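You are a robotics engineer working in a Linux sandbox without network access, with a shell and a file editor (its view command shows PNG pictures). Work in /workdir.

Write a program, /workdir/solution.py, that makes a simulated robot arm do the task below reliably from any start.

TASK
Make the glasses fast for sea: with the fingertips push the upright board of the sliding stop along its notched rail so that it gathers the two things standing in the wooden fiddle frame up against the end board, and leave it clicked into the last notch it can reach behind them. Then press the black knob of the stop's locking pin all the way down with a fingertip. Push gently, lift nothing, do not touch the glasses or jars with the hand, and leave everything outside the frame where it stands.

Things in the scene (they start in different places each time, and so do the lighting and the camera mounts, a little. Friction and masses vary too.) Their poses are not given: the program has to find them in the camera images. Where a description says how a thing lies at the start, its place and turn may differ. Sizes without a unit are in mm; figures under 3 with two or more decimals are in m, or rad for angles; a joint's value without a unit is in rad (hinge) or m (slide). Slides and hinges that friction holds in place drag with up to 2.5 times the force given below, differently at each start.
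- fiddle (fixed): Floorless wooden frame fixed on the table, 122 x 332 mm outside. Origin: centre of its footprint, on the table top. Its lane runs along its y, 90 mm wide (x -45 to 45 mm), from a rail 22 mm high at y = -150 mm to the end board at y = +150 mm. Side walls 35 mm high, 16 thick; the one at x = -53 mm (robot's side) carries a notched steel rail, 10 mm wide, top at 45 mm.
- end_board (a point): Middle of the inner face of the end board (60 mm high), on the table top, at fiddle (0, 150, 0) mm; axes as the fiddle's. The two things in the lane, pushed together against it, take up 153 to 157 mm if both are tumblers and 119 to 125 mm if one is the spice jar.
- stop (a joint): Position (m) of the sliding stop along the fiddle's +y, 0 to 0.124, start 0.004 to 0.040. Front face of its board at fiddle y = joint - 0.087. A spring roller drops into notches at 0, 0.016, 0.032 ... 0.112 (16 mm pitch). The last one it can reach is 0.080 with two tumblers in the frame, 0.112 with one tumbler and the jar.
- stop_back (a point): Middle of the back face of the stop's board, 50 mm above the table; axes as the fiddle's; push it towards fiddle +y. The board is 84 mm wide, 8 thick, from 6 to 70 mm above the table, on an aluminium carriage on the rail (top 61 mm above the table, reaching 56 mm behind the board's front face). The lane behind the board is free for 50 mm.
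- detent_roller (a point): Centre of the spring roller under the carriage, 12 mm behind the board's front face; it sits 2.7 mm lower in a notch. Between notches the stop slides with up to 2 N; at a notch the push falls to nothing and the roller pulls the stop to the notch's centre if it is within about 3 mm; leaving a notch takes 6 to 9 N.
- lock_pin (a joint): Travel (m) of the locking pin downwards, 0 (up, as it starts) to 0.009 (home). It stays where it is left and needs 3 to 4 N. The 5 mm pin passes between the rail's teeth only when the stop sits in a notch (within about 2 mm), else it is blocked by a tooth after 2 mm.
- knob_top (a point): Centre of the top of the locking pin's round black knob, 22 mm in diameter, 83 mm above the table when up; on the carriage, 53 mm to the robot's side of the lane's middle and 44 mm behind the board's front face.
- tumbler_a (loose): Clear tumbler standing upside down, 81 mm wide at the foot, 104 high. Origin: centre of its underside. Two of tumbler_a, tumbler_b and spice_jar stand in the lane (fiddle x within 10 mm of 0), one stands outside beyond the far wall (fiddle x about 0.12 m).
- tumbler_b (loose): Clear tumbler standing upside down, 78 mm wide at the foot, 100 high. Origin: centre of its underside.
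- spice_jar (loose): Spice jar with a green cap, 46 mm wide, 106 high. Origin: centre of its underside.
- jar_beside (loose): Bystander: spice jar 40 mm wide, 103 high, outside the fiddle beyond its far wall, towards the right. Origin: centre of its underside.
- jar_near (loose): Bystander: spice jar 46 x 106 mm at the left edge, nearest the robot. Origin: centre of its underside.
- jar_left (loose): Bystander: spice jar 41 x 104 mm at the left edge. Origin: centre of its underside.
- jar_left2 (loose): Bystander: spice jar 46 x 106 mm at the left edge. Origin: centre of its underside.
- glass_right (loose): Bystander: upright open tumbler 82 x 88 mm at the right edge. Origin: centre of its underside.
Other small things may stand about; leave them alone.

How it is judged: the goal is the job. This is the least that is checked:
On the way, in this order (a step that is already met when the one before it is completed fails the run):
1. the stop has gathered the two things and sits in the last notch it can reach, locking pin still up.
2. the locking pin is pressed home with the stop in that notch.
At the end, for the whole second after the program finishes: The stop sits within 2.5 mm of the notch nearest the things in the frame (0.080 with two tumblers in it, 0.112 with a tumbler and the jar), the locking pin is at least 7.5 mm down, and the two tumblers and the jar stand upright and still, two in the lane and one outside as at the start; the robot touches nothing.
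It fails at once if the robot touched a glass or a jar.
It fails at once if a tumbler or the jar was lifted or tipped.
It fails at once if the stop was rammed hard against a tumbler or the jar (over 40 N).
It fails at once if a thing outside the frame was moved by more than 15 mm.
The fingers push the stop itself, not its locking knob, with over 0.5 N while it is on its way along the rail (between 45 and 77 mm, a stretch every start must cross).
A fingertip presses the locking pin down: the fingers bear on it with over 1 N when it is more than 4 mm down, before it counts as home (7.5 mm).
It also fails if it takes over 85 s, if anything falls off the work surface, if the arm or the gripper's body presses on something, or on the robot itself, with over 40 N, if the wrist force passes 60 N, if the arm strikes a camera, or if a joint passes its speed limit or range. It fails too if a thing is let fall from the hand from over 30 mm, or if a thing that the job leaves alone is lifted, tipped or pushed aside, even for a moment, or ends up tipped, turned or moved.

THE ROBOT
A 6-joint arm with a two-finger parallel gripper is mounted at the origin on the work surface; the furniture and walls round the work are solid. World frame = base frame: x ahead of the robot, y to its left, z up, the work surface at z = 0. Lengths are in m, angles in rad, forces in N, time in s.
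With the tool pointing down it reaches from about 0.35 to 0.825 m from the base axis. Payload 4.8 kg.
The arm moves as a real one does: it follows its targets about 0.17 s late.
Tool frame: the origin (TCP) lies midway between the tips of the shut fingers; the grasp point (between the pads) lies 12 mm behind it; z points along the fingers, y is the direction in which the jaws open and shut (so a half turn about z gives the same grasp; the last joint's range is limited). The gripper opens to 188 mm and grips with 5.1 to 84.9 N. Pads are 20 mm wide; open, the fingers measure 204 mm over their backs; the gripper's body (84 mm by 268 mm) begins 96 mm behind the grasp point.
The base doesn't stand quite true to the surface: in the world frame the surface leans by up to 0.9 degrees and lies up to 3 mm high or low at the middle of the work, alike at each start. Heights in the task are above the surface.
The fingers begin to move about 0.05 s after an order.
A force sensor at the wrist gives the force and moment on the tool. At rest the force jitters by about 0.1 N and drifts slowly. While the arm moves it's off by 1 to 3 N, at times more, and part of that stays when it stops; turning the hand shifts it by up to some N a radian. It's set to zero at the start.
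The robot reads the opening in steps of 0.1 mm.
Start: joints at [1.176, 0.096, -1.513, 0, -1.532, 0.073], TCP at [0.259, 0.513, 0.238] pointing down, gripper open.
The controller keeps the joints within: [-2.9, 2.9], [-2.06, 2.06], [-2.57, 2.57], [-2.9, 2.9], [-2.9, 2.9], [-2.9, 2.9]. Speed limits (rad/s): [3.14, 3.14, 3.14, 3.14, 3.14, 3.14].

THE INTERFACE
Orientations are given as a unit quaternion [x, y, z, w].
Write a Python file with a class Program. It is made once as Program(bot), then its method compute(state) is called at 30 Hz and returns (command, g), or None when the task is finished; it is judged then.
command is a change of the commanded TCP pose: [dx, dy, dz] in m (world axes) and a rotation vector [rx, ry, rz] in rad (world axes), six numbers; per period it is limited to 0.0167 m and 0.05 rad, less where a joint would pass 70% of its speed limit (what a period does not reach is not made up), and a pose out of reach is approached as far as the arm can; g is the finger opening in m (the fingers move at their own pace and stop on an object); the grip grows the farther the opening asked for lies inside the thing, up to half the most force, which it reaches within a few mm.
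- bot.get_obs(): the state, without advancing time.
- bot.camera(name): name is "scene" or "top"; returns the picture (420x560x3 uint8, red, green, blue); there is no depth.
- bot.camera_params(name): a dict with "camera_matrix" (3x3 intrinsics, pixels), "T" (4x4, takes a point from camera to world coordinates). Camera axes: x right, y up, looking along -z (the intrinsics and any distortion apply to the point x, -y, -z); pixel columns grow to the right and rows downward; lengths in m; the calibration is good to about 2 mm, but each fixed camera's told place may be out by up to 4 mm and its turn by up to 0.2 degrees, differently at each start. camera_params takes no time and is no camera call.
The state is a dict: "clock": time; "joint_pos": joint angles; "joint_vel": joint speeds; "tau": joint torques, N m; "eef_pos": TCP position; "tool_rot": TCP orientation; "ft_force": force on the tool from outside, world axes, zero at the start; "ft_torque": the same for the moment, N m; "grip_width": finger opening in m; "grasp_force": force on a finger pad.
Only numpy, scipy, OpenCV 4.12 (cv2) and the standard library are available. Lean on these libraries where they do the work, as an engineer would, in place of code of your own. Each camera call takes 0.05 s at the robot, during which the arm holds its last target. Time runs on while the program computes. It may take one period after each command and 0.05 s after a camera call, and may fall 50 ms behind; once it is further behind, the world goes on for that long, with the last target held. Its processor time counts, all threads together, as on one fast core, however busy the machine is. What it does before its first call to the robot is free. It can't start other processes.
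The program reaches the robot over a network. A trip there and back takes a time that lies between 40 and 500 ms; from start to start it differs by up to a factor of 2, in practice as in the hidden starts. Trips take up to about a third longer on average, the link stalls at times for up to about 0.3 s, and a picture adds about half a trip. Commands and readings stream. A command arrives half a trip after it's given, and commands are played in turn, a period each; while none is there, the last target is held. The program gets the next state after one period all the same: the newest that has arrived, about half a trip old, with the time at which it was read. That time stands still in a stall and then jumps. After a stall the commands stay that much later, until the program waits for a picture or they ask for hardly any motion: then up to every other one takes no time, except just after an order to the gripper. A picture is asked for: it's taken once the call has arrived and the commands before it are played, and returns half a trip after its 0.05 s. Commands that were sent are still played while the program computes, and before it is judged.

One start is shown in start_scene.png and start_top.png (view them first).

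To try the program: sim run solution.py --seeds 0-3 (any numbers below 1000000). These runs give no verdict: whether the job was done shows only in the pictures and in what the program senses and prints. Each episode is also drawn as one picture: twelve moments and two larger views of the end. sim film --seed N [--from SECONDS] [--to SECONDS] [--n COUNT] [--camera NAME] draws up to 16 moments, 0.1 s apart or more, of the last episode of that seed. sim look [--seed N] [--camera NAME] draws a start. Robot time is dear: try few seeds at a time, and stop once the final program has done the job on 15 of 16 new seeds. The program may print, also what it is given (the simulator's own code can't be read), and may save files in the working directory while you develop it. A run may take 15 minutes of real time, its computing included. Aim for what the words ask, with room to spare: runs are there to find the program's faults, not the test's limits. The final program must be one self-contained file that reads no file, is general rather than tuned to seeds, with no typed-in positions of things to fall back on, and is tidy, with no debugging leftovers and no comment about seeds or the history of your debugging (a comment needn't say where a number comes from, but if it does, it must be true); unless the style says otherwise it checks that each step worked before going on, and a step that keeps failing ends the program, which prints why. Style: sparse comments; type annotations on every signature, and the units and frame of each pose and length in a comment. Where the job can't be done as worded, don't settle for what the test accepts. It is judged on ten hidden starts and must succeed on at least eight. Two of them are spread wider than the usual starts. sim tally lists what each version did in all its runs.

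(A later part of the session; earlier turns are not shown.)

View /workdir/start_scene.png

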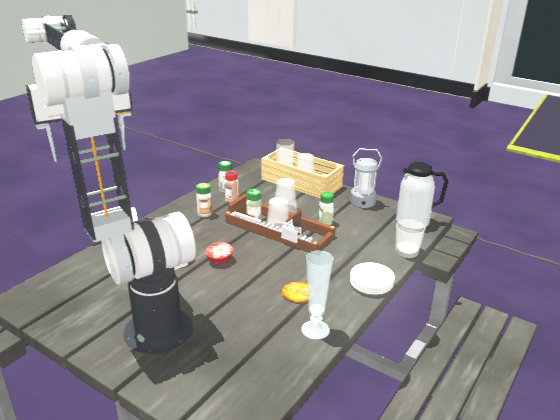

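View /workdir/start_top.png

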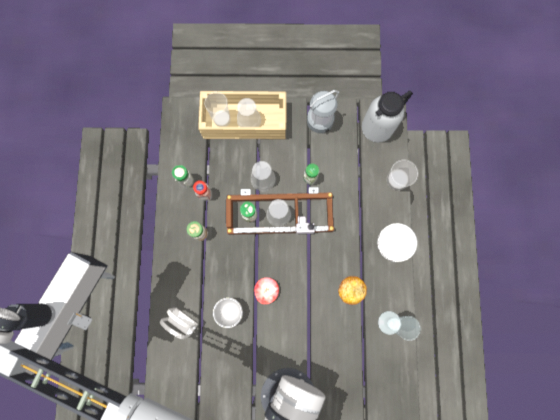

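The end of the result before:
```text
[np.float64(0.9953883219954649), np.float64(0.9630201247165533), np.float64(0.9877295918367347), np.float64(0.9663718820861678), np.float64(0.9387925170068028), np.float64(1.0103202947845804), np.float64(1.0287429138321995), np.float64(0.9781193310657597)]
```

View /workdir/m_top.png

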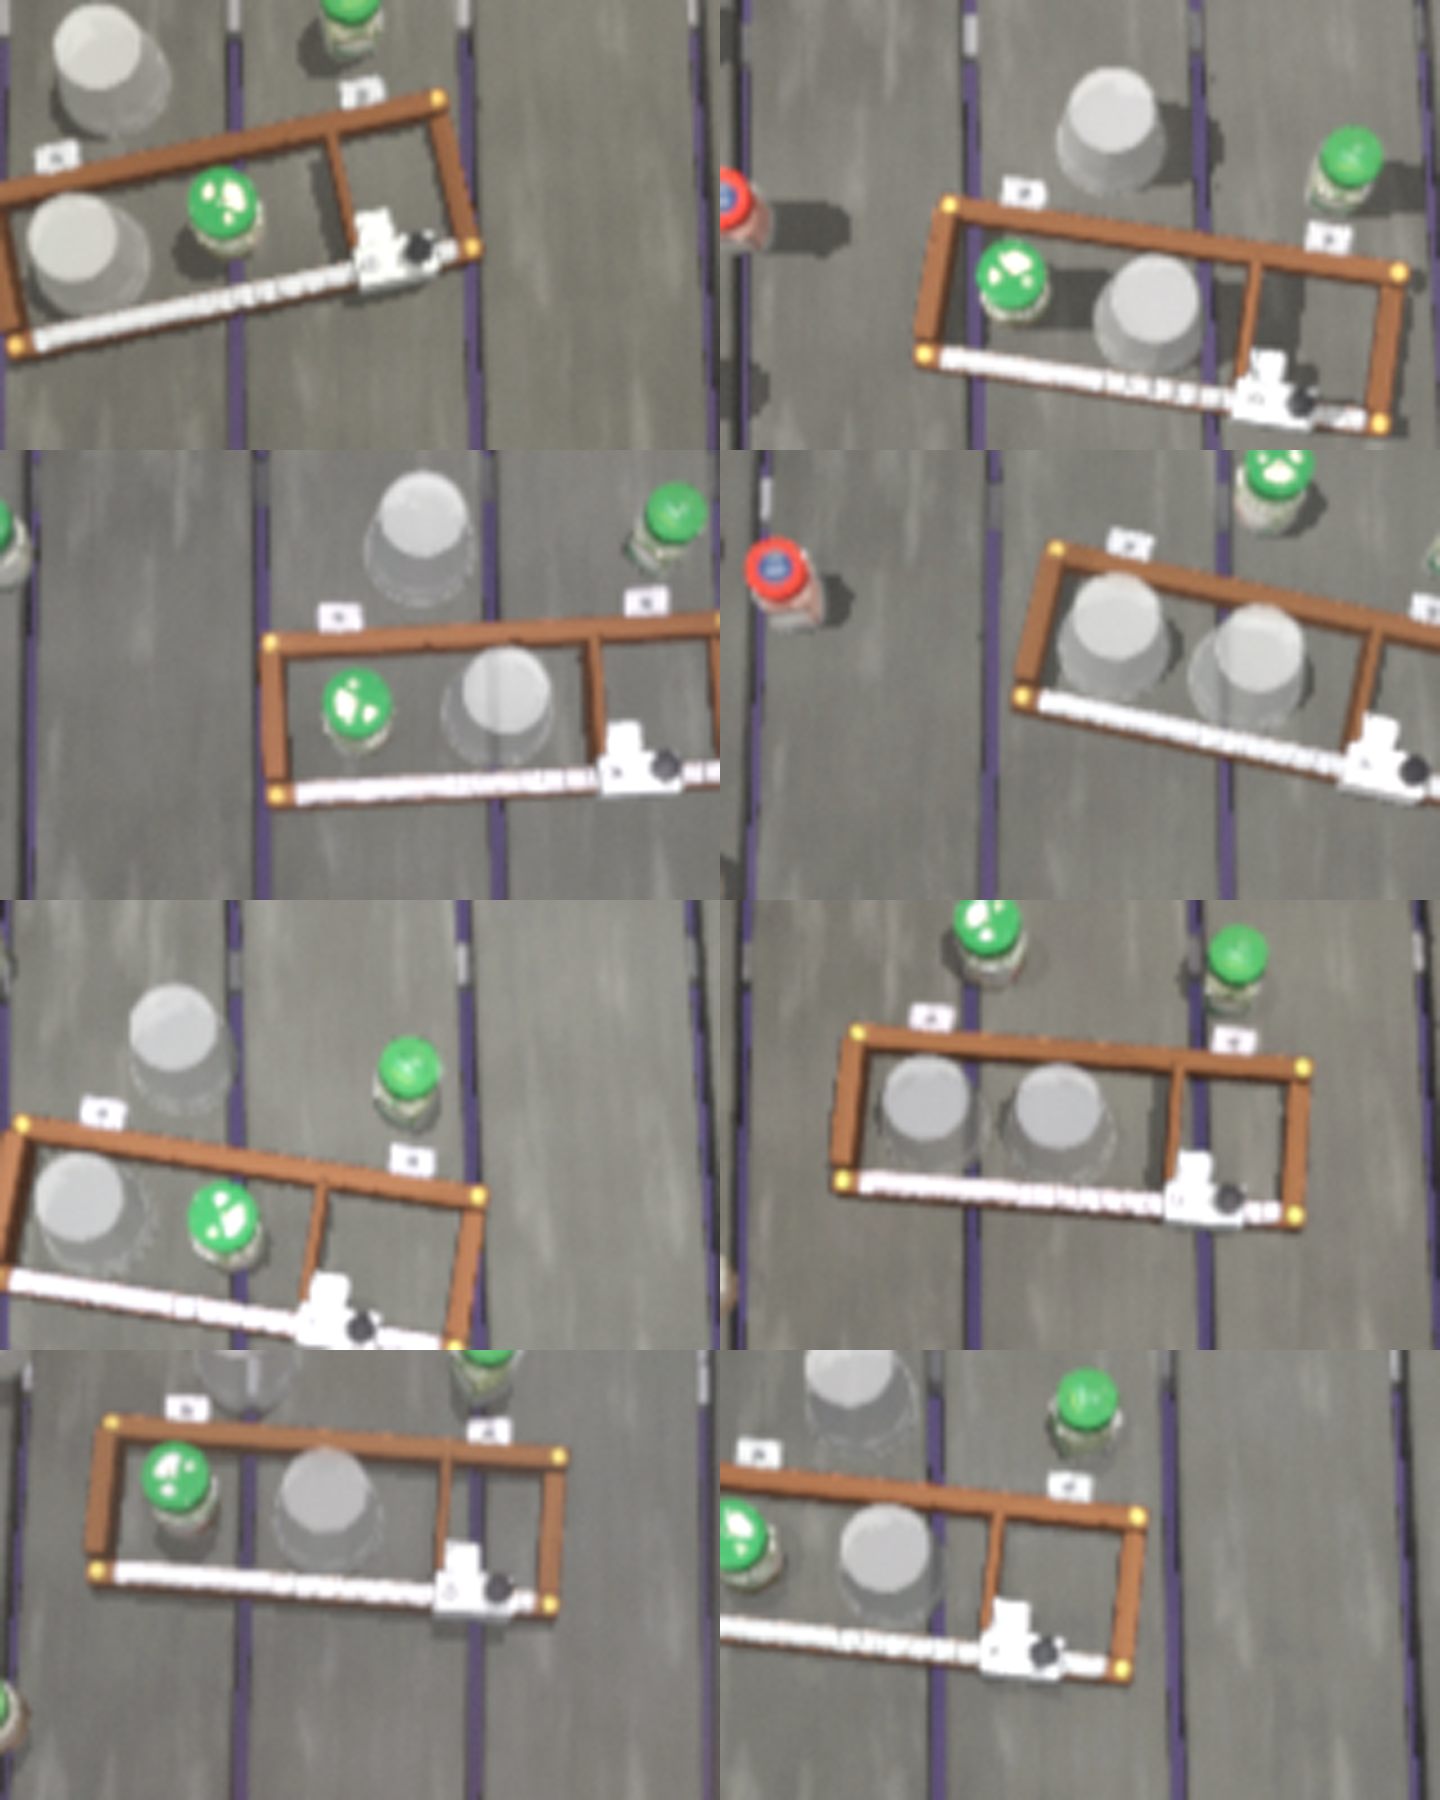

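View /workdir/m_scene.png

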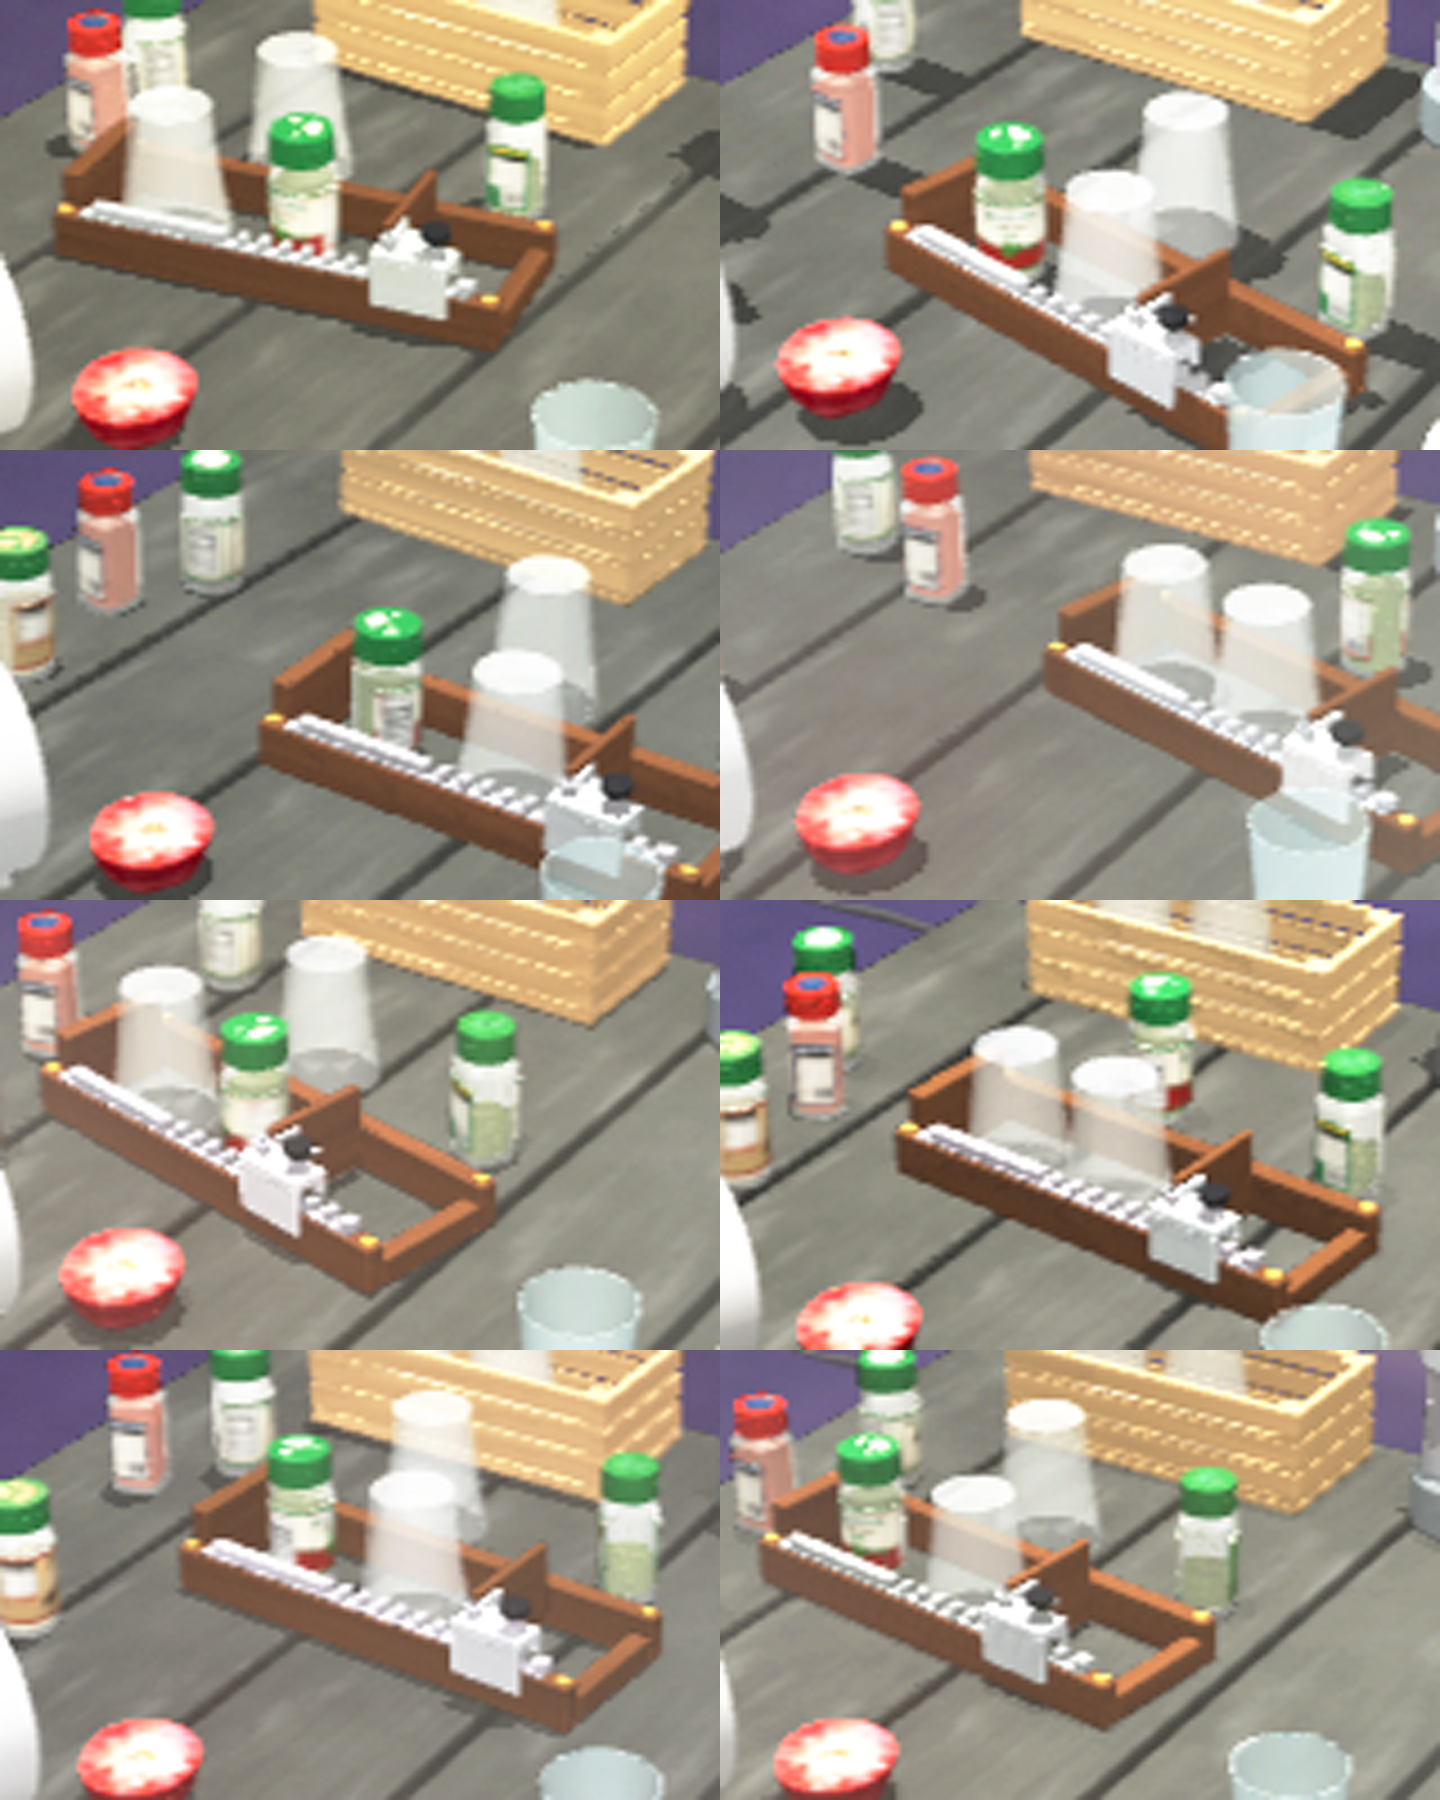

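```bash
cd /workdir; cat > v1.py <<'E'
import cv2,pickle,glob,numpy as np
from scipy import ndimage as ni
np.set_printoptions(precision=4,suppress=True,linewidth=150)
D=[pickle.load(open(f,'rb')) for f in sorted(glob.glob('data/cap_*'))]
def ray(p,uv):
    K=p['camera_matrix'];T=p['T'];d=np.linalg.solve(K,[*uv,1])*[1,-1,-1];d=T[:3,:3]@d;return T[:3,3],d/np.linalg.norm(d)
def proj(p,X):
    K=p['camera_matrix'];T=p['T'];c=((X-T[:3,3])@T[:3,:3])*[1,-1,-1];u=c@K.T;return u[...,:2]/u[...,2:]
def blobs(im):
    f=im.astype(np.float32); y=np.clip(np.minimum(f[...,0],f[...,1])-f[...,2],0,None)
    th=cv2.morphologyEx(y,cv2.MORPH_TOPHAT,np.ones((7,7)))
    l,n=ni.label(th>25); out=[]
    for i in range(1,n+1):
        m=l==i
        if m.sum()<30 and th[m].max()>40: out.append((*ni.center_of_mass((th-20)*m)[::-1],th[m].max(),m.sum()))
    return np.array(out)
for d in D:
    b=blobs(d['top']);s=blobs(d['scene'])
    P=[]
    for u in b:
        o,r=ray(d['top_p'],u[:2]);X=o+r*(0.037-o[2])/r[2]
        if .4<X[0]<.7 and abs(X[1])<.3:
            v=proj(d['scene_p'],X);k=np.argmin(np.linalg.norm(s[:,:2]-v,axis=1))
            o2,r2=ray(d['scene_p'],s[k,:2]); t=np.linalg.lstsq(np.c_[r,-r2],o2-o,rcond=None)[0]
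            print(u,X,s[k,:2]-v,(o+r*t[0]),(o2+r2*t[1]-o-r*t[0])) ;P.append(X)
    P=np.array(P);print(np.sort(np.linalg.norm(P[:,None]-P,axis=2)[np.triu_indices(len(P),1)])[:10]);print()
u=b[np.argmax(b[:,2])];
E
python v1.py
```

```text
[296.7325 181.3992  77.      14.    ] [ 0.619  -0.0347  0.037 ] [ 1.6445 -1.1052] [ 0.6183 -0.0346  0.0401] [ 0.0033 -0.0045  0.001 ]
[196.7049 202.6604  69.      17.    ] [0.557  0.2746 0.037 ] [-14.3406  14.2906] [ 0.5683  0.285  -0.0218] [-0.0337  0.0368  0.    ]
[304.4341 214.3415  79.      18.    ] [ 0.515  -0.0558  0.037 ] [ 1.8746 -0.9173] [ 0.5146 -0.0556  0.0393] [ 0.0035 -0.0046  0.0009]
[203.2775 236.3136  78.      20.    ] [0.4527 0.2535 0.037 ] [ 1.5898 -0.4625] [0.4525 0.2532 0.0388] [ 0.0033 -0.0037 -0.0002]
[0.1062 0.1064 0.3155 0.3155 0.3328 0.333 ]

[245.06   238.2026  88.      22.    ] [0.4594 0.1373 0.037 ] [-2.1294 -0.0653] [0.4593 0.1372 0.0378] [-0.0042  0.005  -0.0002]
[]

[360.4564 197.4943  75.      16.    ] [ 0.5803 -0.2255  0.037 ] [-1.5628 -1.5591] [ 0.579  -0.2243  0.0434] [-0.0019  0.0028 -0.0009]
[259.6391 202.5937  77.      19.    ] [0.5679 0.0914 0.037 ] [-20.2845  13.7032] [ 0.5772  0.0935 -0.0105] [-0.0448  0.0515 -0.0066]
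[363.3116 230.9318  82.      18.    ] [ 0.4744 -0.2298  0.037 ] [-1.8475 -1.57  ] [ 0.4736 -0.2286  0.043 ] [-0.0024  0.0034 -0.001 ]
[261.2899 236.1664  86.      24.    ] [0.4619 0.0868 0.037 ] [-0.9438 -0.3049] [0.4618 0.0868 0.0383] [-0.0018  0.0022 -0.0001]
[0.106  0.106  0.3168 0.3172 0.334  0.3345]

[274.3872 181.5863  71.      15.    ] [0.6527 0.057  0.037 ] [-23.9674  11.7073] [0.6592 0.0571 0.0123] [-0.055   0.0629 -0.0143]
[373.6234 203.2757  79.      15.    ] [ 0.5851 -0.2519  0.037 ] [-0.1745 -0.2814] [ 0.5849 -0.2517  0.0381] [-0.0001  0.0002 -0.0001]
[266.8287 214.2003  84.      23.    ] [0.5486 0.0796 0.037 ] [-0.1245  0.0275] [0.5487 0.0796 0.037 ] [-0.0002  0.0003 -0.    ]
[0.1065 0.3162 0.3336]

[198.006  243.1912  92.      22.    ] [0.4721 0.2674 0.037 ] [-0.7853  0.1706] [0.4722 0.2675 0.0363] [-0.0016  0.0019  0.0001]
[]

[226.9072 221.7299  96.      25.    ] [0.5194 0.1902 0.037 ] [-0.4887  0.0731] [0.5194 0.1903 0.0369] [-0.001   0.0012 -0.    ]
[]

[224.4307 175.7251  71.      14.    ] [0.6469 0.1974 0.037 ] [-5.5893 -4.4695] [0.6409 0.1944 0.0597] [-0.0106  0.013  -0.0011]
[323.584  183.1844  76.      14.    ] [ 0.6301 -0.1186  0.037 ] [-1.1292 -1.8485] [ 0.6281 -0.1178  0.0449] [-0.0012  0.0017 -0.0005]
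[221.1804 208.5316  79.      19.    ] [0.5404 0.2028 0.037 ] [-0.7855 -1.0426] [0.5395 0.2022 0.0417] [-0.0014  0.0017 -0.    ]
[321.6417 215.9333  81.      17.    ] [ 0.5243 -0.1131  0.037 ] [-1.1716 -1.8377] [ 0.523  -0.1124  0.0443] [-0.0014  0.0019 -0.0004]
[0.1059 0.1066 0.3163 0.3164 0.3337 0.3338]

[190.2744 185.6638  85.      25.    ] [0.6184 0.2781 0.037 ] [-22.8276  12.3081] [ 0.6287  0.2855 -0.0065] [-0.0556  0.0597 -0.0029]
[185.5182 219.4758  85.      23.    ] [0.5133 0.2906 0.037 ] [-0.1548  0.9688] [0.5139 0.2913 0.0329] [-0.0004  0.0005  0.    ]
[0.1059]
```

```bash
cd /workdir; cat > vis.py <<'E'
from __future__ import annotations
from dataclasses import dataclass
from itertools import permutations
import cv2
import numpy as np
from scipy import ndimage
from scipy.spatial.transform import Rotation

STUDS = np.array([[x, y, 0.037] for x in (-0.053, 0.053) for y in (-0.158, 0.158)])
KNOB = np.array([-0.053, -0.131, 0.083])
KNOB_RADIUS = 0.011

class StepFailed(Exception):
    pass

@dataclass
class Fiddle:
    origin: np.ndarray
    yaw: float
    @property
    def axes(self):
        return Rotation.from_euler("z", self.yaw).as_matrix()
    def to_world(self, p):
        return np.asarray(p) @ self.axes.T + self.origin
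    def to_local(self, p):
        return (np.asarray(p) - self.origin) @ self.axes

class View:
    def __init__(self, image, params):
        self.image = image.astype(np.float32)
        self.intrinsics = np.asarray(params["camera_matrix"])
        pose = np.asarray(params["T"])
        self.axes = pose[:3, :3] * [1, -1, -1]
        self.eye = pose[:3, 3]
    def on_plane(self, pixels, z):
        rays = np.c_[pixels, np.ones(len(pixels))] @ np.linalg.inv(self.intrinsics).T @ self.axes.T
        return self.eye + rays * (z - self.eye[2]) / rays[:, 2:]
    def colours(self, points):
        h = (points - self.eye) @ self.axes @ self.intrinsics.T
        at = [h[..., 1] / h[..., 2], h[..., 0] / h[..., 2]]
        return np.stack([ndimage.map_coordinates(self.image[..., c], at, order=1) for c in range(3)], -1)

def grid(xs, ys, z):
    return np.stack(np.meshgrid(xs, ys, [z], indexing="ij"), -1)[:, :, 0]

def stud_candidates(view):
    red, green, blue = cv2.split(view.image)
    yellow = np.minimum(red, green) - blue
    spot = cv2.GaussianBlur(yellow, (0, 0), 1.0) - cv2.GaussianBlur(yellow, (0, 0), 3.0)
    peaks = np.argwhere((spot == ndimage.maximum_filter(spot, 7)) & (spot > 12))
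    peaks = peaks[np.all((peaks >= 3) & (peaks < np.array(spot.shape) - 3), axis=1)]
    peaks = peaks[np.argsort(-spot[tuple(peaks.T)])[:50]]
    pixels = []
    for row, col in peaks:
        patch = yellow[row - 3:row + 4, col - 3:col + 4]
        dr, dc = ndimage.center_of_mass(np.clip(patch - 0.6 * patch.max(), 0, None))
        pixels.append((col - 3 + dc, row - 3 + dr))
    view.dbg=spot[tuple(peaks.T)]
    return view.on_plane(np.reshape(pixels, (-1, 2)), STUDS[0, 2])

def fit_fiddle(model, seen):
    a, b = model - model.mean(0), seen - seen.mean(0)
    yaw = float(np.arctan2(np.cross(a, b)[:, 2].sum(), (a * b).sum()))
    return Fiddle(seen.mean(0) - Rotation.from_euler("z", yaw).apply(model.mean(0)), yaw)

def find_fiddle(view):
    spots = stud_candidates(view)
    far_wall = grid([0.053], np.linspace(-0.14, 0.14, 40), 0.035)
    best, best_score = None, 0
    span = np.linalg.norm(spots[:, None] - spots, axis=2)
    for i, j in np.argwhere(np.abs(span - 0.316) < 0.008):
        if spots[j, 1] < spots[i, 1]:
            continue
        for pair in (STUDS[:2], STUDS[2:]):
            guess = fit_fiddle(pair, spots[[i, j]])
            miss = np.linalg.norm(guess.to_world(STUDS)[:, None] - spots, axis=2)
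            found = miss.min(1) < 0.005
            if found.sum() < 3:
                continue
            fiddle = fit_fiddle(STUDS[found], spots[miss.argmin(1)[found]])
            red, green, blue = view.colours(fiddle.to_world(far_wall)).reshape(-1, 3).T
            wood = np.mean((red > 1.25 * green) & (green > blue))
            score = found.sum() + wood
            if wood > 0.4 and score > best_score:
                best, best_score = fiddle, score
                view.info=(wood,miss.min(1)*1e3,view.dbg[miss.argmin(1)],len(spots))
    if best is None:
        raise StepFailed("the fiddle is not in the top picture")
    return best

def find_stop(view, fiddle):
    step = 0.0005
    xs = KNOB[0] + np.arange(-0.020, 0.0201, step)
    ys = KNOB[1] + np.arange(-0.025, 0.150, step)
    grey = view.colours(fiddle.to_world(grid(xs, ys, KNOB[2]))).mean(-1)
    view.g=grey
    t = np.arange(-0.015, 0.0151, step)
    r = np.hypot(*np.meshgrid(t, t))
    disc = cv2.GaussianBlur((r > KNOB_RADIUS).astype(np.float32), (0, 0), 3)
    fit = cv2.matchTemplate(grey.astype(np.float32), disc, cv2.TM_CCOEFF_NORMED)
    _, score, _, (col, row) = cv2.minMaxLoc(fit)
    return ys[col + len(t) // 2] - KNOB[1], xs[row + len(t) // 2] - KNOB[0], score

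def green_area(view,fiddle):
    c=view.colours(fiddle.to_world(grid(np.arange(-.04,.04,.002),np.arange(-.09,.15,.002),.106)))
    return ((c[...,1]>1.25*c[...,0])&(c[...,1]>1.2*c[...,2])).sum()*4
E
cat > v2.py <<'E'
from vis import *
import pickle,glob,time
np.set_printoptions(precision=4,suppress=True,linewidth=150)
D=[pickle.load(open(f,'rb')) for f in sorted(glob.glob('data/cap_*'))]
o=[]
for d in D:
    t=time.time();v=View(d['top'],d['top_p']);f=find_fiddle(v);s=find_stop(v,f)
    print(f,v.info,np.array(s),green_area(v,f),time.time()-t)
    im=v.colours(f.to_world(grid(np.arange(.07,-.085,-.0005),np.arange(.0,-.17,-.0005)+s[0],.066))).astype(np.uint8)[...,::-1].copy()
    for x in(-.04,-.02,0,.02):cv2.line(im,(0,int((.07-x)*2000)),(20,int((.07-x)*2000)),(0,0,255))
    for y in(-.087,-.095):cv2.line(im,(int(-y*2000),0),(int(-y*2000),100),(255,0,0))
    o.append(im[:310,:340])
cv2.imwrite('z.png',cv2.vconcat([cv2.hconcat(o[:4]),cv2.hconcat(o[4:])]))
cv2.imwrite('z2.png',cv2.resize(D[0]['scene'][60:190,0:160,::-1],None,fx=6,fy=6,interpolation=cv2.INTER_CUBIC))
E
python v2.py
```

View /workdir/z.png

View /workdir/z2.png

```text
Fiddle(origin=array([ 0.5359,  0.1096, -0.    ]), yaw=0.197815138558586) (np.float64(1.0), array([0.5626, 0.6734, 0.1538, 0.1538]), array([41.8786, 45.6459, 42.016 , 36.2477], dtype=float32), 50) [ 0.013  -0.0005  0.727 ] 1428 0.04518389701843262
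Fiddle(origin=array([ 0.4832, -0.0276, -0.    ]), yaw=-0.18010704851107437) (np.float64(1.0), array([0.3059, 0.3059, 0.4619, 0.1826]), array([48.8978, 48.6011, 44.8787, 45.4343], dtype=float32), 45) [0.03   0.0015 0.5588] 1436 0.028336763381958008
scipy/ndimage/_measurements.py:1550: RuntimeWarning: invalid value encountered in scalar divide
  results = [sum_labels(input * grids[dir].astype(float), labels, index) / normalizer
Traceback (most recent call last):
  File "/workdir/v2.py", line 7, in <module>
    t=time.time();v=View(d['top'],d['top_p']);f=find_fiddle(v);s=find_stop(v,f)
                                                ~~~~~~~~~~~^^^
  File "/workdir/vis.py", line 88, in find_fiddle
    raise StepFailed("the fiddle is not in the top picture")
vis.StepFailed: the fiddle is not in the top picture
```

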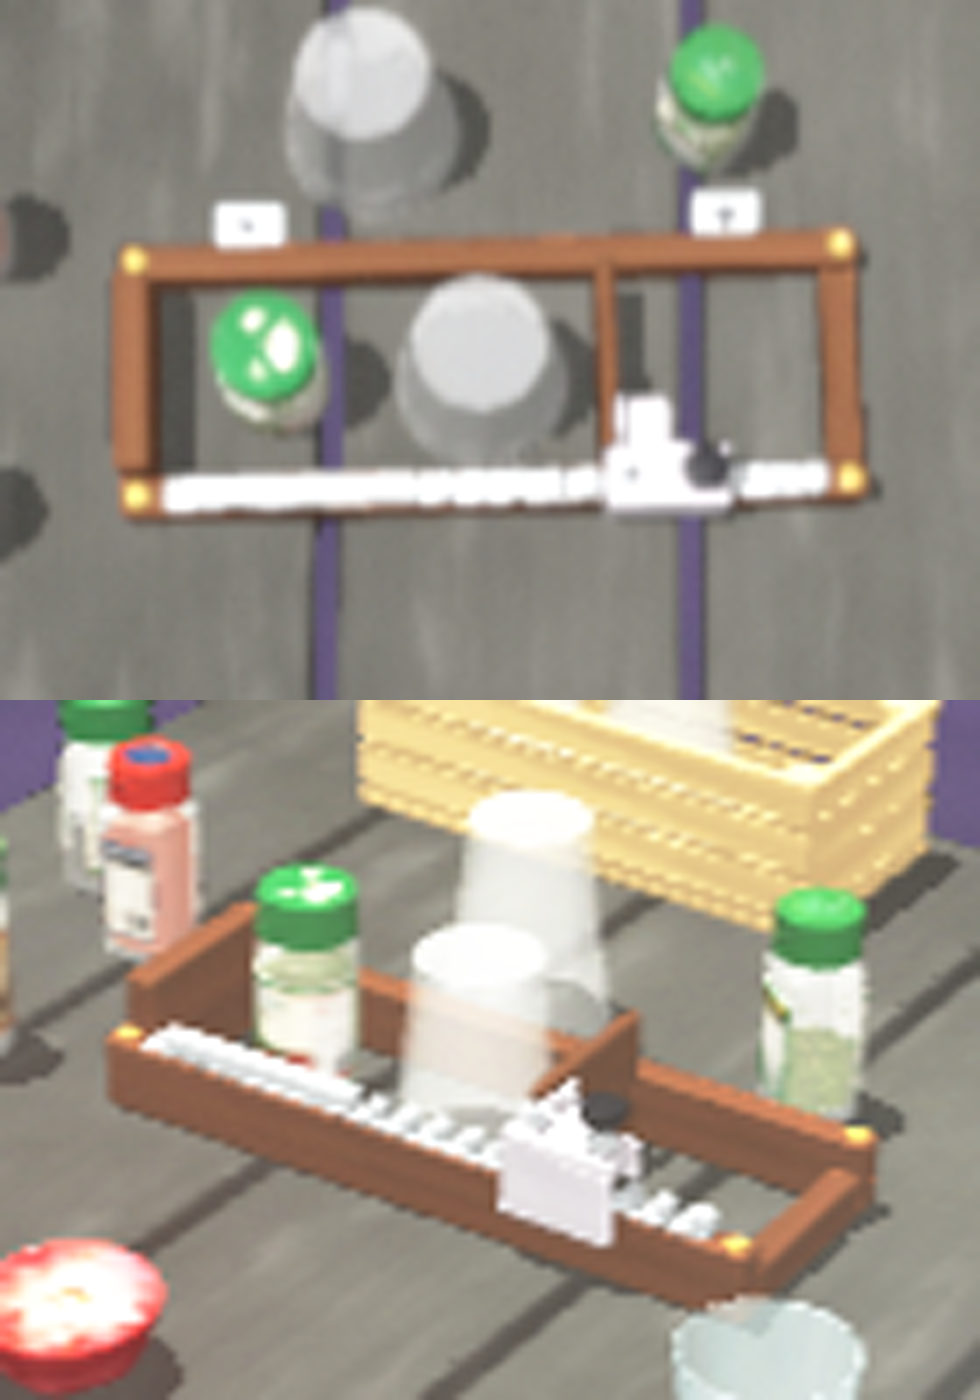

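```text
The path /workdir/z2.png does not exist. Please provide a valid path.
```

```bash
cd /workdir; sed -i 's/yellow = np.minimum(red, green) - blue/yellow = np.maximum(np.minimum(red, green) - blue, 0)/' vis.py; python v2.py
```

View /workdir/z.png

View /workdir/z2.png

```text
Fiddle(origin=array([ 0.5359,  0.1096, -0.    ]), yaw=0.197815138558586) (np.float64(1.0), array([0.1196, 0.1196, 0.4313, 0.5005]), array([40.9784, 42.6287, 40.5248, 35.9764], dtype=float32), 38) [ 0.013  -0.0005  0.727 ] 1428 0.16009020805358887
Fiddle(origin=array([ 0.4832, -0.0276, -0.    ]), yaw=-0.18010704851107437) (np.float64(1.0), array([0.3059, 0.3059, 0.4619, 0.1826]), array([48.886 , 48.5911, 44.7299, 44.2701], dtype=float32), 35) [0.03   0.0015 0.5588] 1436 0.04356837272644043
Fiddle(origin=array([ 0.5212, -0.0689, -0.    ]), yaw=0.03875189269427034) (np.float64(1.0), array([0.7902, 0.7902, 0.8187, 0.4569]), array([44.2119, 45.3205, 38.7911, 36.0156], dtype=float32), 31) [0.0265 0.0025 0.6538] 1448 0.0402219295501709
Fiddle(origin=array([ 0.5671, -0.0862, -0.    ]), yaw=-0.2146384396514793) (np.float64(1.0), array([0.2212, 0.2212, 0.6231, 0.4864]), array([42.7484, 44.6482, 41.6163, 36.3108], dtype=float32), 34) [0.022  0.     0.7596] 0 0.028003454208374023
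Fiddle(origin=array([ 0.4949,  0.1031, -0.    ]), yaw=-0.18749134073434093) (np.float64(1.0), array([0.5566, 0.5566, 0.287 , 1.0055]), array([48.2006, 49.7726, 47.5255, 43.0813], dtype=float32), 40) [ 0.0385 -0.0005  0.6901] 1440 0.032731056213378906
Fiddle(origin=array([ 0.557 ,  0.0286, -0.    ]), yaw=-0.09563500744571748) (np.float64(1.0), array([0.3893, 0.3893, 0.9798, 0.2527]), array([50.2653, 52.4424, 48.3128, 45.0307], dtype=float32), 43) [0.0225 0.002  0.7372] 0 0.03964805603027344
Fiddle(origin=array([ 0.5856,  0.0421, -0.    ]), yaw=-0.05255986799686596) (np.float64(1.0), array([0.5292, 0.5292, 0.6034, 0.5172]), array([43.1544, 42.6212, 40.6201, 35.6575], dtype=float32), 28) [0.0115 0.0005 0.6783] 1532 0.030497312545776367
Fiddle(origin=array([ 0.5474,  0.1277, -0.    ]), yaw=-0.11865025040720473) (np.float64(1.0), array([0.0461, 0.0461, 0.1597, 0.2339]), array([46.0771, 46.8035, 44.922 , 45.7273], dtype=float32), 47) [ 0.027  -0.0015  0.6773] 1592 0.12031435966491699
```

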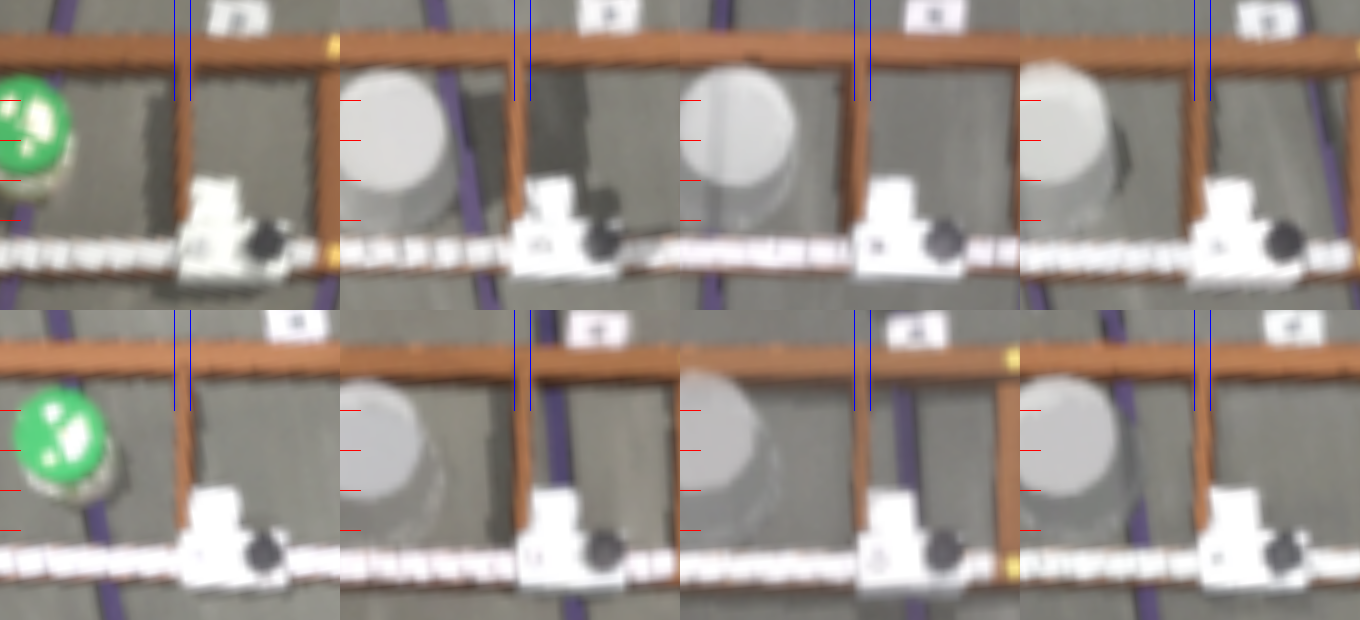

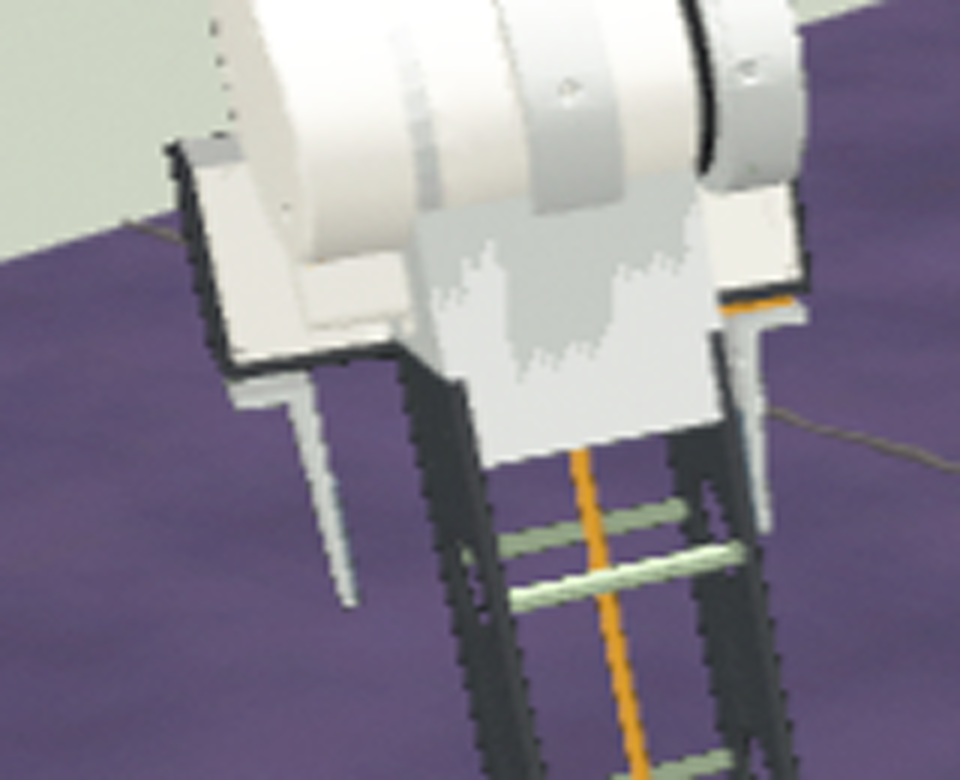

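```bash
cd /workdir; cat vis.py > exp.py; cat >> exp.py <<'E'

import pickle,time
class Program:
    def __init__(s,bot):
        s.bot=bot; s.st=bot.get_obs(); s.pos=np.array(s.st['eef_pos']); s.rot=Rotation.from_quat(s.st['tool_rot'])
        s.log=[]; s.tag=''; s.gen=s.run(); s.pics={}
    def compute(s,st):
        s.st=st
        c=next(s.gen,None)
        s.log.append((s.tag,st['clock'],s.pos.copy(),np.array(st['eef_pos']),np.array(st['ft_force']),np.array(st['tool_rot']),st['grip_width']))
        if c is None:
            pickle.dump((s.f,s.j,s.log,s.pics),open(f'data/exp_{time.time_ns()}.pkl','wb')); return None
        return c,0.0
    def step(s,p,r=None):
        r=s.rot if r is None else r
        c=np.r_[p-s.pos,(r*s.rot.inv()).as_rotvec()]; s.pos=p; s.rot=r; return c
    def move(s,p,r,v,smooth=True):
        p0,r0=s.pos,s.rot; rv=(r*r0.inv()).as_rotvec()
        n=int(30*max(np.linalg.norm(p-p0)/v,np.linalg.norm(rv)/.5,.5))
        for u in np.arange(1,n+1)/n:
            if smooth:u=u*u*(3-2*u)
            yield s.step(p0+u*(p-p0),Rotation.from_rotvec(u*rv)*r0)
    def wait(s,t):
        for _ in range(int(t*30)): yield np.zeros(6)
    def look(s):
        return View(s.bot.camera('top'),s.bot.camera_params('top'))
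    def run(s):
        v=s.look(); f=s.f=find_fiddle(v); j=s.j=find_stop(v,f)[0]; goal=.112 if green_area(v,f)>500 else .080
        print(f,j,goal); home=s.pos,s.rot
        down=Rotation.from_euler('z',f.yaw)*Rotation.from_euler('y',np.pi)
        down=Rotation.from_euler('z',f.yaw)*Rotation.from_euler('x',np.pi)
        lean=Rotation.from_euler('z',f.yaw)*Rotation.from_euler('x',np.pi+.1)
        y=j-.095-.008
        yield from s.move(f.to_world([.008,y-.02,.22]),lean,.2)
        yield from s.move(f.to_world([.008,y-.02,.05]),lean,.1)
        s.tag='w';yield from s.wait(1.5)
        s.tag='push'
        yield from s.move(f.to_world([.008,goal-.103-.002,.05]),lean,.008,False)
        s.tag='hold';yield from s.wait(1.5)
        s.tag='back'
        yield from s.move(f.to_world([.008,goal-.103-.015,.05]),lean,.02)
        yield from s.wait(1)
        s.tag=''
        yield from s.move(f.to_world([.008,goal-.103-.015,.22]),lean,.12)
        yield from s.move(*home,.2); yield from s.wait(.7)
        v=s.look(); j=find_stop(v,f); print(j); s.pics['mid']=v.image; j=j[0]
        yield from s.move(f.to_world([KNOB[0],KNOB[1]+j,.22]),down,.2)
        yield from s.move(f.to_world([KNOB[0],KNOB[1]+j,.095]),down,.1)
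        s.tag='w2';yield from s.wait(1.5)
        s.tag='press'; f0=s.st['ft_force'][2]
        for c in s.move(f.to_world([KNOB[0],KNOB[1]+j,.062]),down,.003,False):
            yield c
            if s.st['ft_force'][2]-f0>14: break
        s.tag='hold2';yield from s.wait(1)
        s.tag='up';yield from s.move(s.pos+[0,0,.05],down,.04)
        yield from s.wait(.7)
E
sim run exp.py --seeds 0-1
cat > pl.py <<'E'
import pickle,glob,sys,numpy as np,cv2,io
import vis
class U(pickle.Unpickler):
    def find_class(s,m,n): return vis.Fiddle if n=='Fiddle' else super().find_class(m,n)
def plot(x,ys,title,W=1400,H=330):
    im=np.full((H,W,3),255,np.uint8); x0,x1=x.min(),x.max(); y0=min(y.min() for y in ys)-.5;y1=max(y.max() for y in ys)+.5
    X=lambda v:(40+(v-x0)/(x1-x0)*(W-50)).astype(int); Y=lambda v:(H-20-(v-y0)/(y1-y0)*(H-40)).astype(int)
    for t in np.arange(np.ceil(x0/4)*4,x1,4):
        cv2.line(im,(X(t),0),(X(t),H-20),(150,)*3 if t%16==0 else (230,)*3);cv2.putText(im,f'{t:.0f}',(X(t)-8,H-5),0,.4,0)
    for t in np.arange(np.ceil(y0/2)*2,y1,2):
        cv2.line(im,(40,Y(t)),(W,Y(t)),(220,)*3);cv2.putText(im,f'{t:.0f}',(5,Y(t)),0,.4,0)
    for y,c in zip(ys,[(255,0,0),(0,0,255),(0,160,0),(0,150,200)]): cv2.polylines(im,[np.c_[X(x),Y(y)].astype(np.int32)],False,c,1,cv2.LINE_AA)
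    cv2.putText(im,title,(50,15),0,.5,0);return im
if __name__=='__main__':
  o=[]
  for fn in sorted(glob.glob('data/exp_*'))[-int(sys.argv[1]):]:
    f,j,log,_=U(open(fn,'rb')).load()
    tag=np.array([l[0] for l in log]);t=np.array([l[1] for l in log]);C=f.to_local([l[2] for l in log])*1e3;P=f.to_local([l[3] for l in log])*1e3;F=np.array([l[4] for l in log])@f.axes
    for g in('w','hold','back','w2','hold2','up'):
        k=np.where(tag==g)[0][-1];print(g,t[k],C[k].round(2),(P[k]-C[k]).round(2),F[k].round(2),log[k][6])
    m=np.isin(tag,['push','hold','back']);F0=F[tag=='w'][-1]
    o.append(plot(P[m,1]+103,[-(F-F0)[m,1],(C-P)[m,1],(F-F0)[m,2],(F-F0)[m,0]],f'push j={j}'))
    m=np.isin(tag,['press','hold2']);F0=F[tag=='w2'][-1]
    o.append(plot(83-P[m,2],[(F-F0)[m,2],(P-C)[m,2]],'press'))
  cv2.imwrite('z.png',cv2.vconcat(o))
E
python pl.py 2; ls pics
```

View /workdir/z.png

```text
seed 0: ran (43.66 s)
  peaks (forces smoothed over 0.04 s; joint_speed as a share of its limit): {'wrist_N': 18.09, 'joint_speed': 0.23}
  printed:
    Fiddle(origin=array([ 5.67129608e-01, -8.61855433e-02, -1.31838984e-16]), yaw=-0.2146384396514793) 0.022000000000000047 0.08
    (np.float64(0.0785000000000001), np.float64(2.0816681711721685e-17), 0.6857295632362366)
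seed 1: ran (46.77 s)
  peaks (forces smoothed over 0.04 s; joint_speed as a share of its limit): {'wrist_N': 20.03, 'joint_speed': 0.21}
  printed:
    Fiddle(origin=array([ 5.35920044e-01,  1.09645294e-01, -7.63278329e-17]), yaw=0.197815138558586) 0.01300000000000004 0.112
    (np.float64(0.11350000000000013), np.float64(-0.00099999999999998), 0.7766684889793396)
seed 0 drawn, picture: /workdir/pics/film_10_0.png
seed 1 drawn, picture: /workdir/pics/film_10_1.png
2 run
w 6.375 [   8. -110.   50.] [ 0.23 -1.36  0.37] [-0.56  0.26  0.29] 0.000416
hold 22.4667 [ 8.  7. 50.] [ 0.15 -2.3   0.34] [-0.51 -2.   -0.15] 0.000416
back 24.1167 [ 8. -6. 50.] [ 0.41 -1.28  0.94] [-0.26  0.11 -0.24] 0.000416
w2 34.2583 [-53.  -17.5  95. ] [ 0.19 -1.24  0.36] [-0.45  0.01  0.22] 0.000416
hold2 43.2333 [-53.   -17.5   71.03] [ 0.27 -1.34  4.18] [-2.74  1.08 20.16] 0.000416
up 45.2083 [-53.   -17.5  121.03] [ 0.16 -1.2   0.25] [-0.41 -0.18  0.21] 0.000416
w 7.1417 [   8. -101.   50.] [ 0.76 -1.18  0.35] [ 0.68 -0.22 -0.09] 0.000416
hold 18.1 [  8. -25.  50.] [ 0.81 -1.14  0.37] [ 0.7  -0.65 -0.31] 0.000416
back 19.7417 [  8. -38.  50.] [ 0.81 -1.49  0.97] [ 0.94 -0.22  0.28] 0.000416
w2 31.7917 [-53.  -52.5  95. ] [ 0.75 -1.3   0.37] [ 0.68 -0.43  0.22] 0.000416
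hold2 40.2333 [-53.   -52.5   72.63] [ 0.77 -1.27  4.03] [-0.5   0.06 18.18] 0.000416
up 42.2 [-53.   -52.5  122.63] [ 0.68 -1.11  0.27] [ 0.66 -0.26 -0.25] 0.000416
film_10_0.png
film_10_1.png
look_1.png
look_2.png
```

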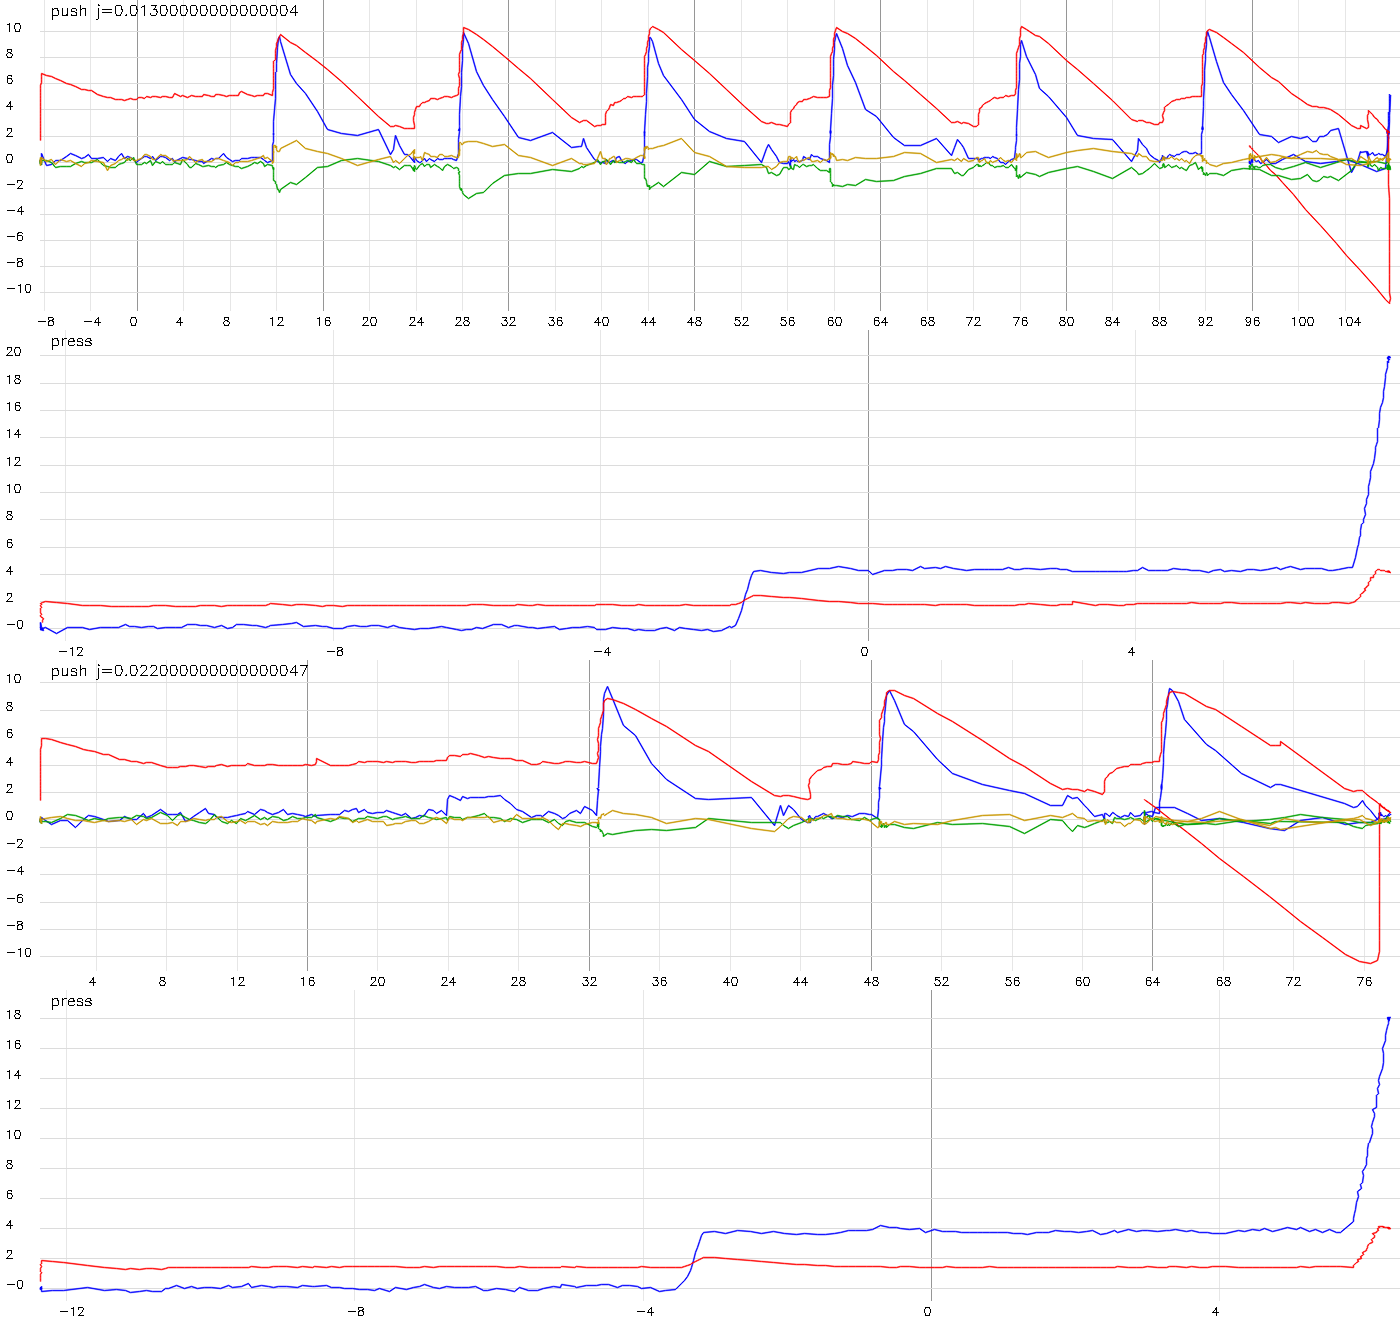

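View /workdir/pics/film_10_1.png

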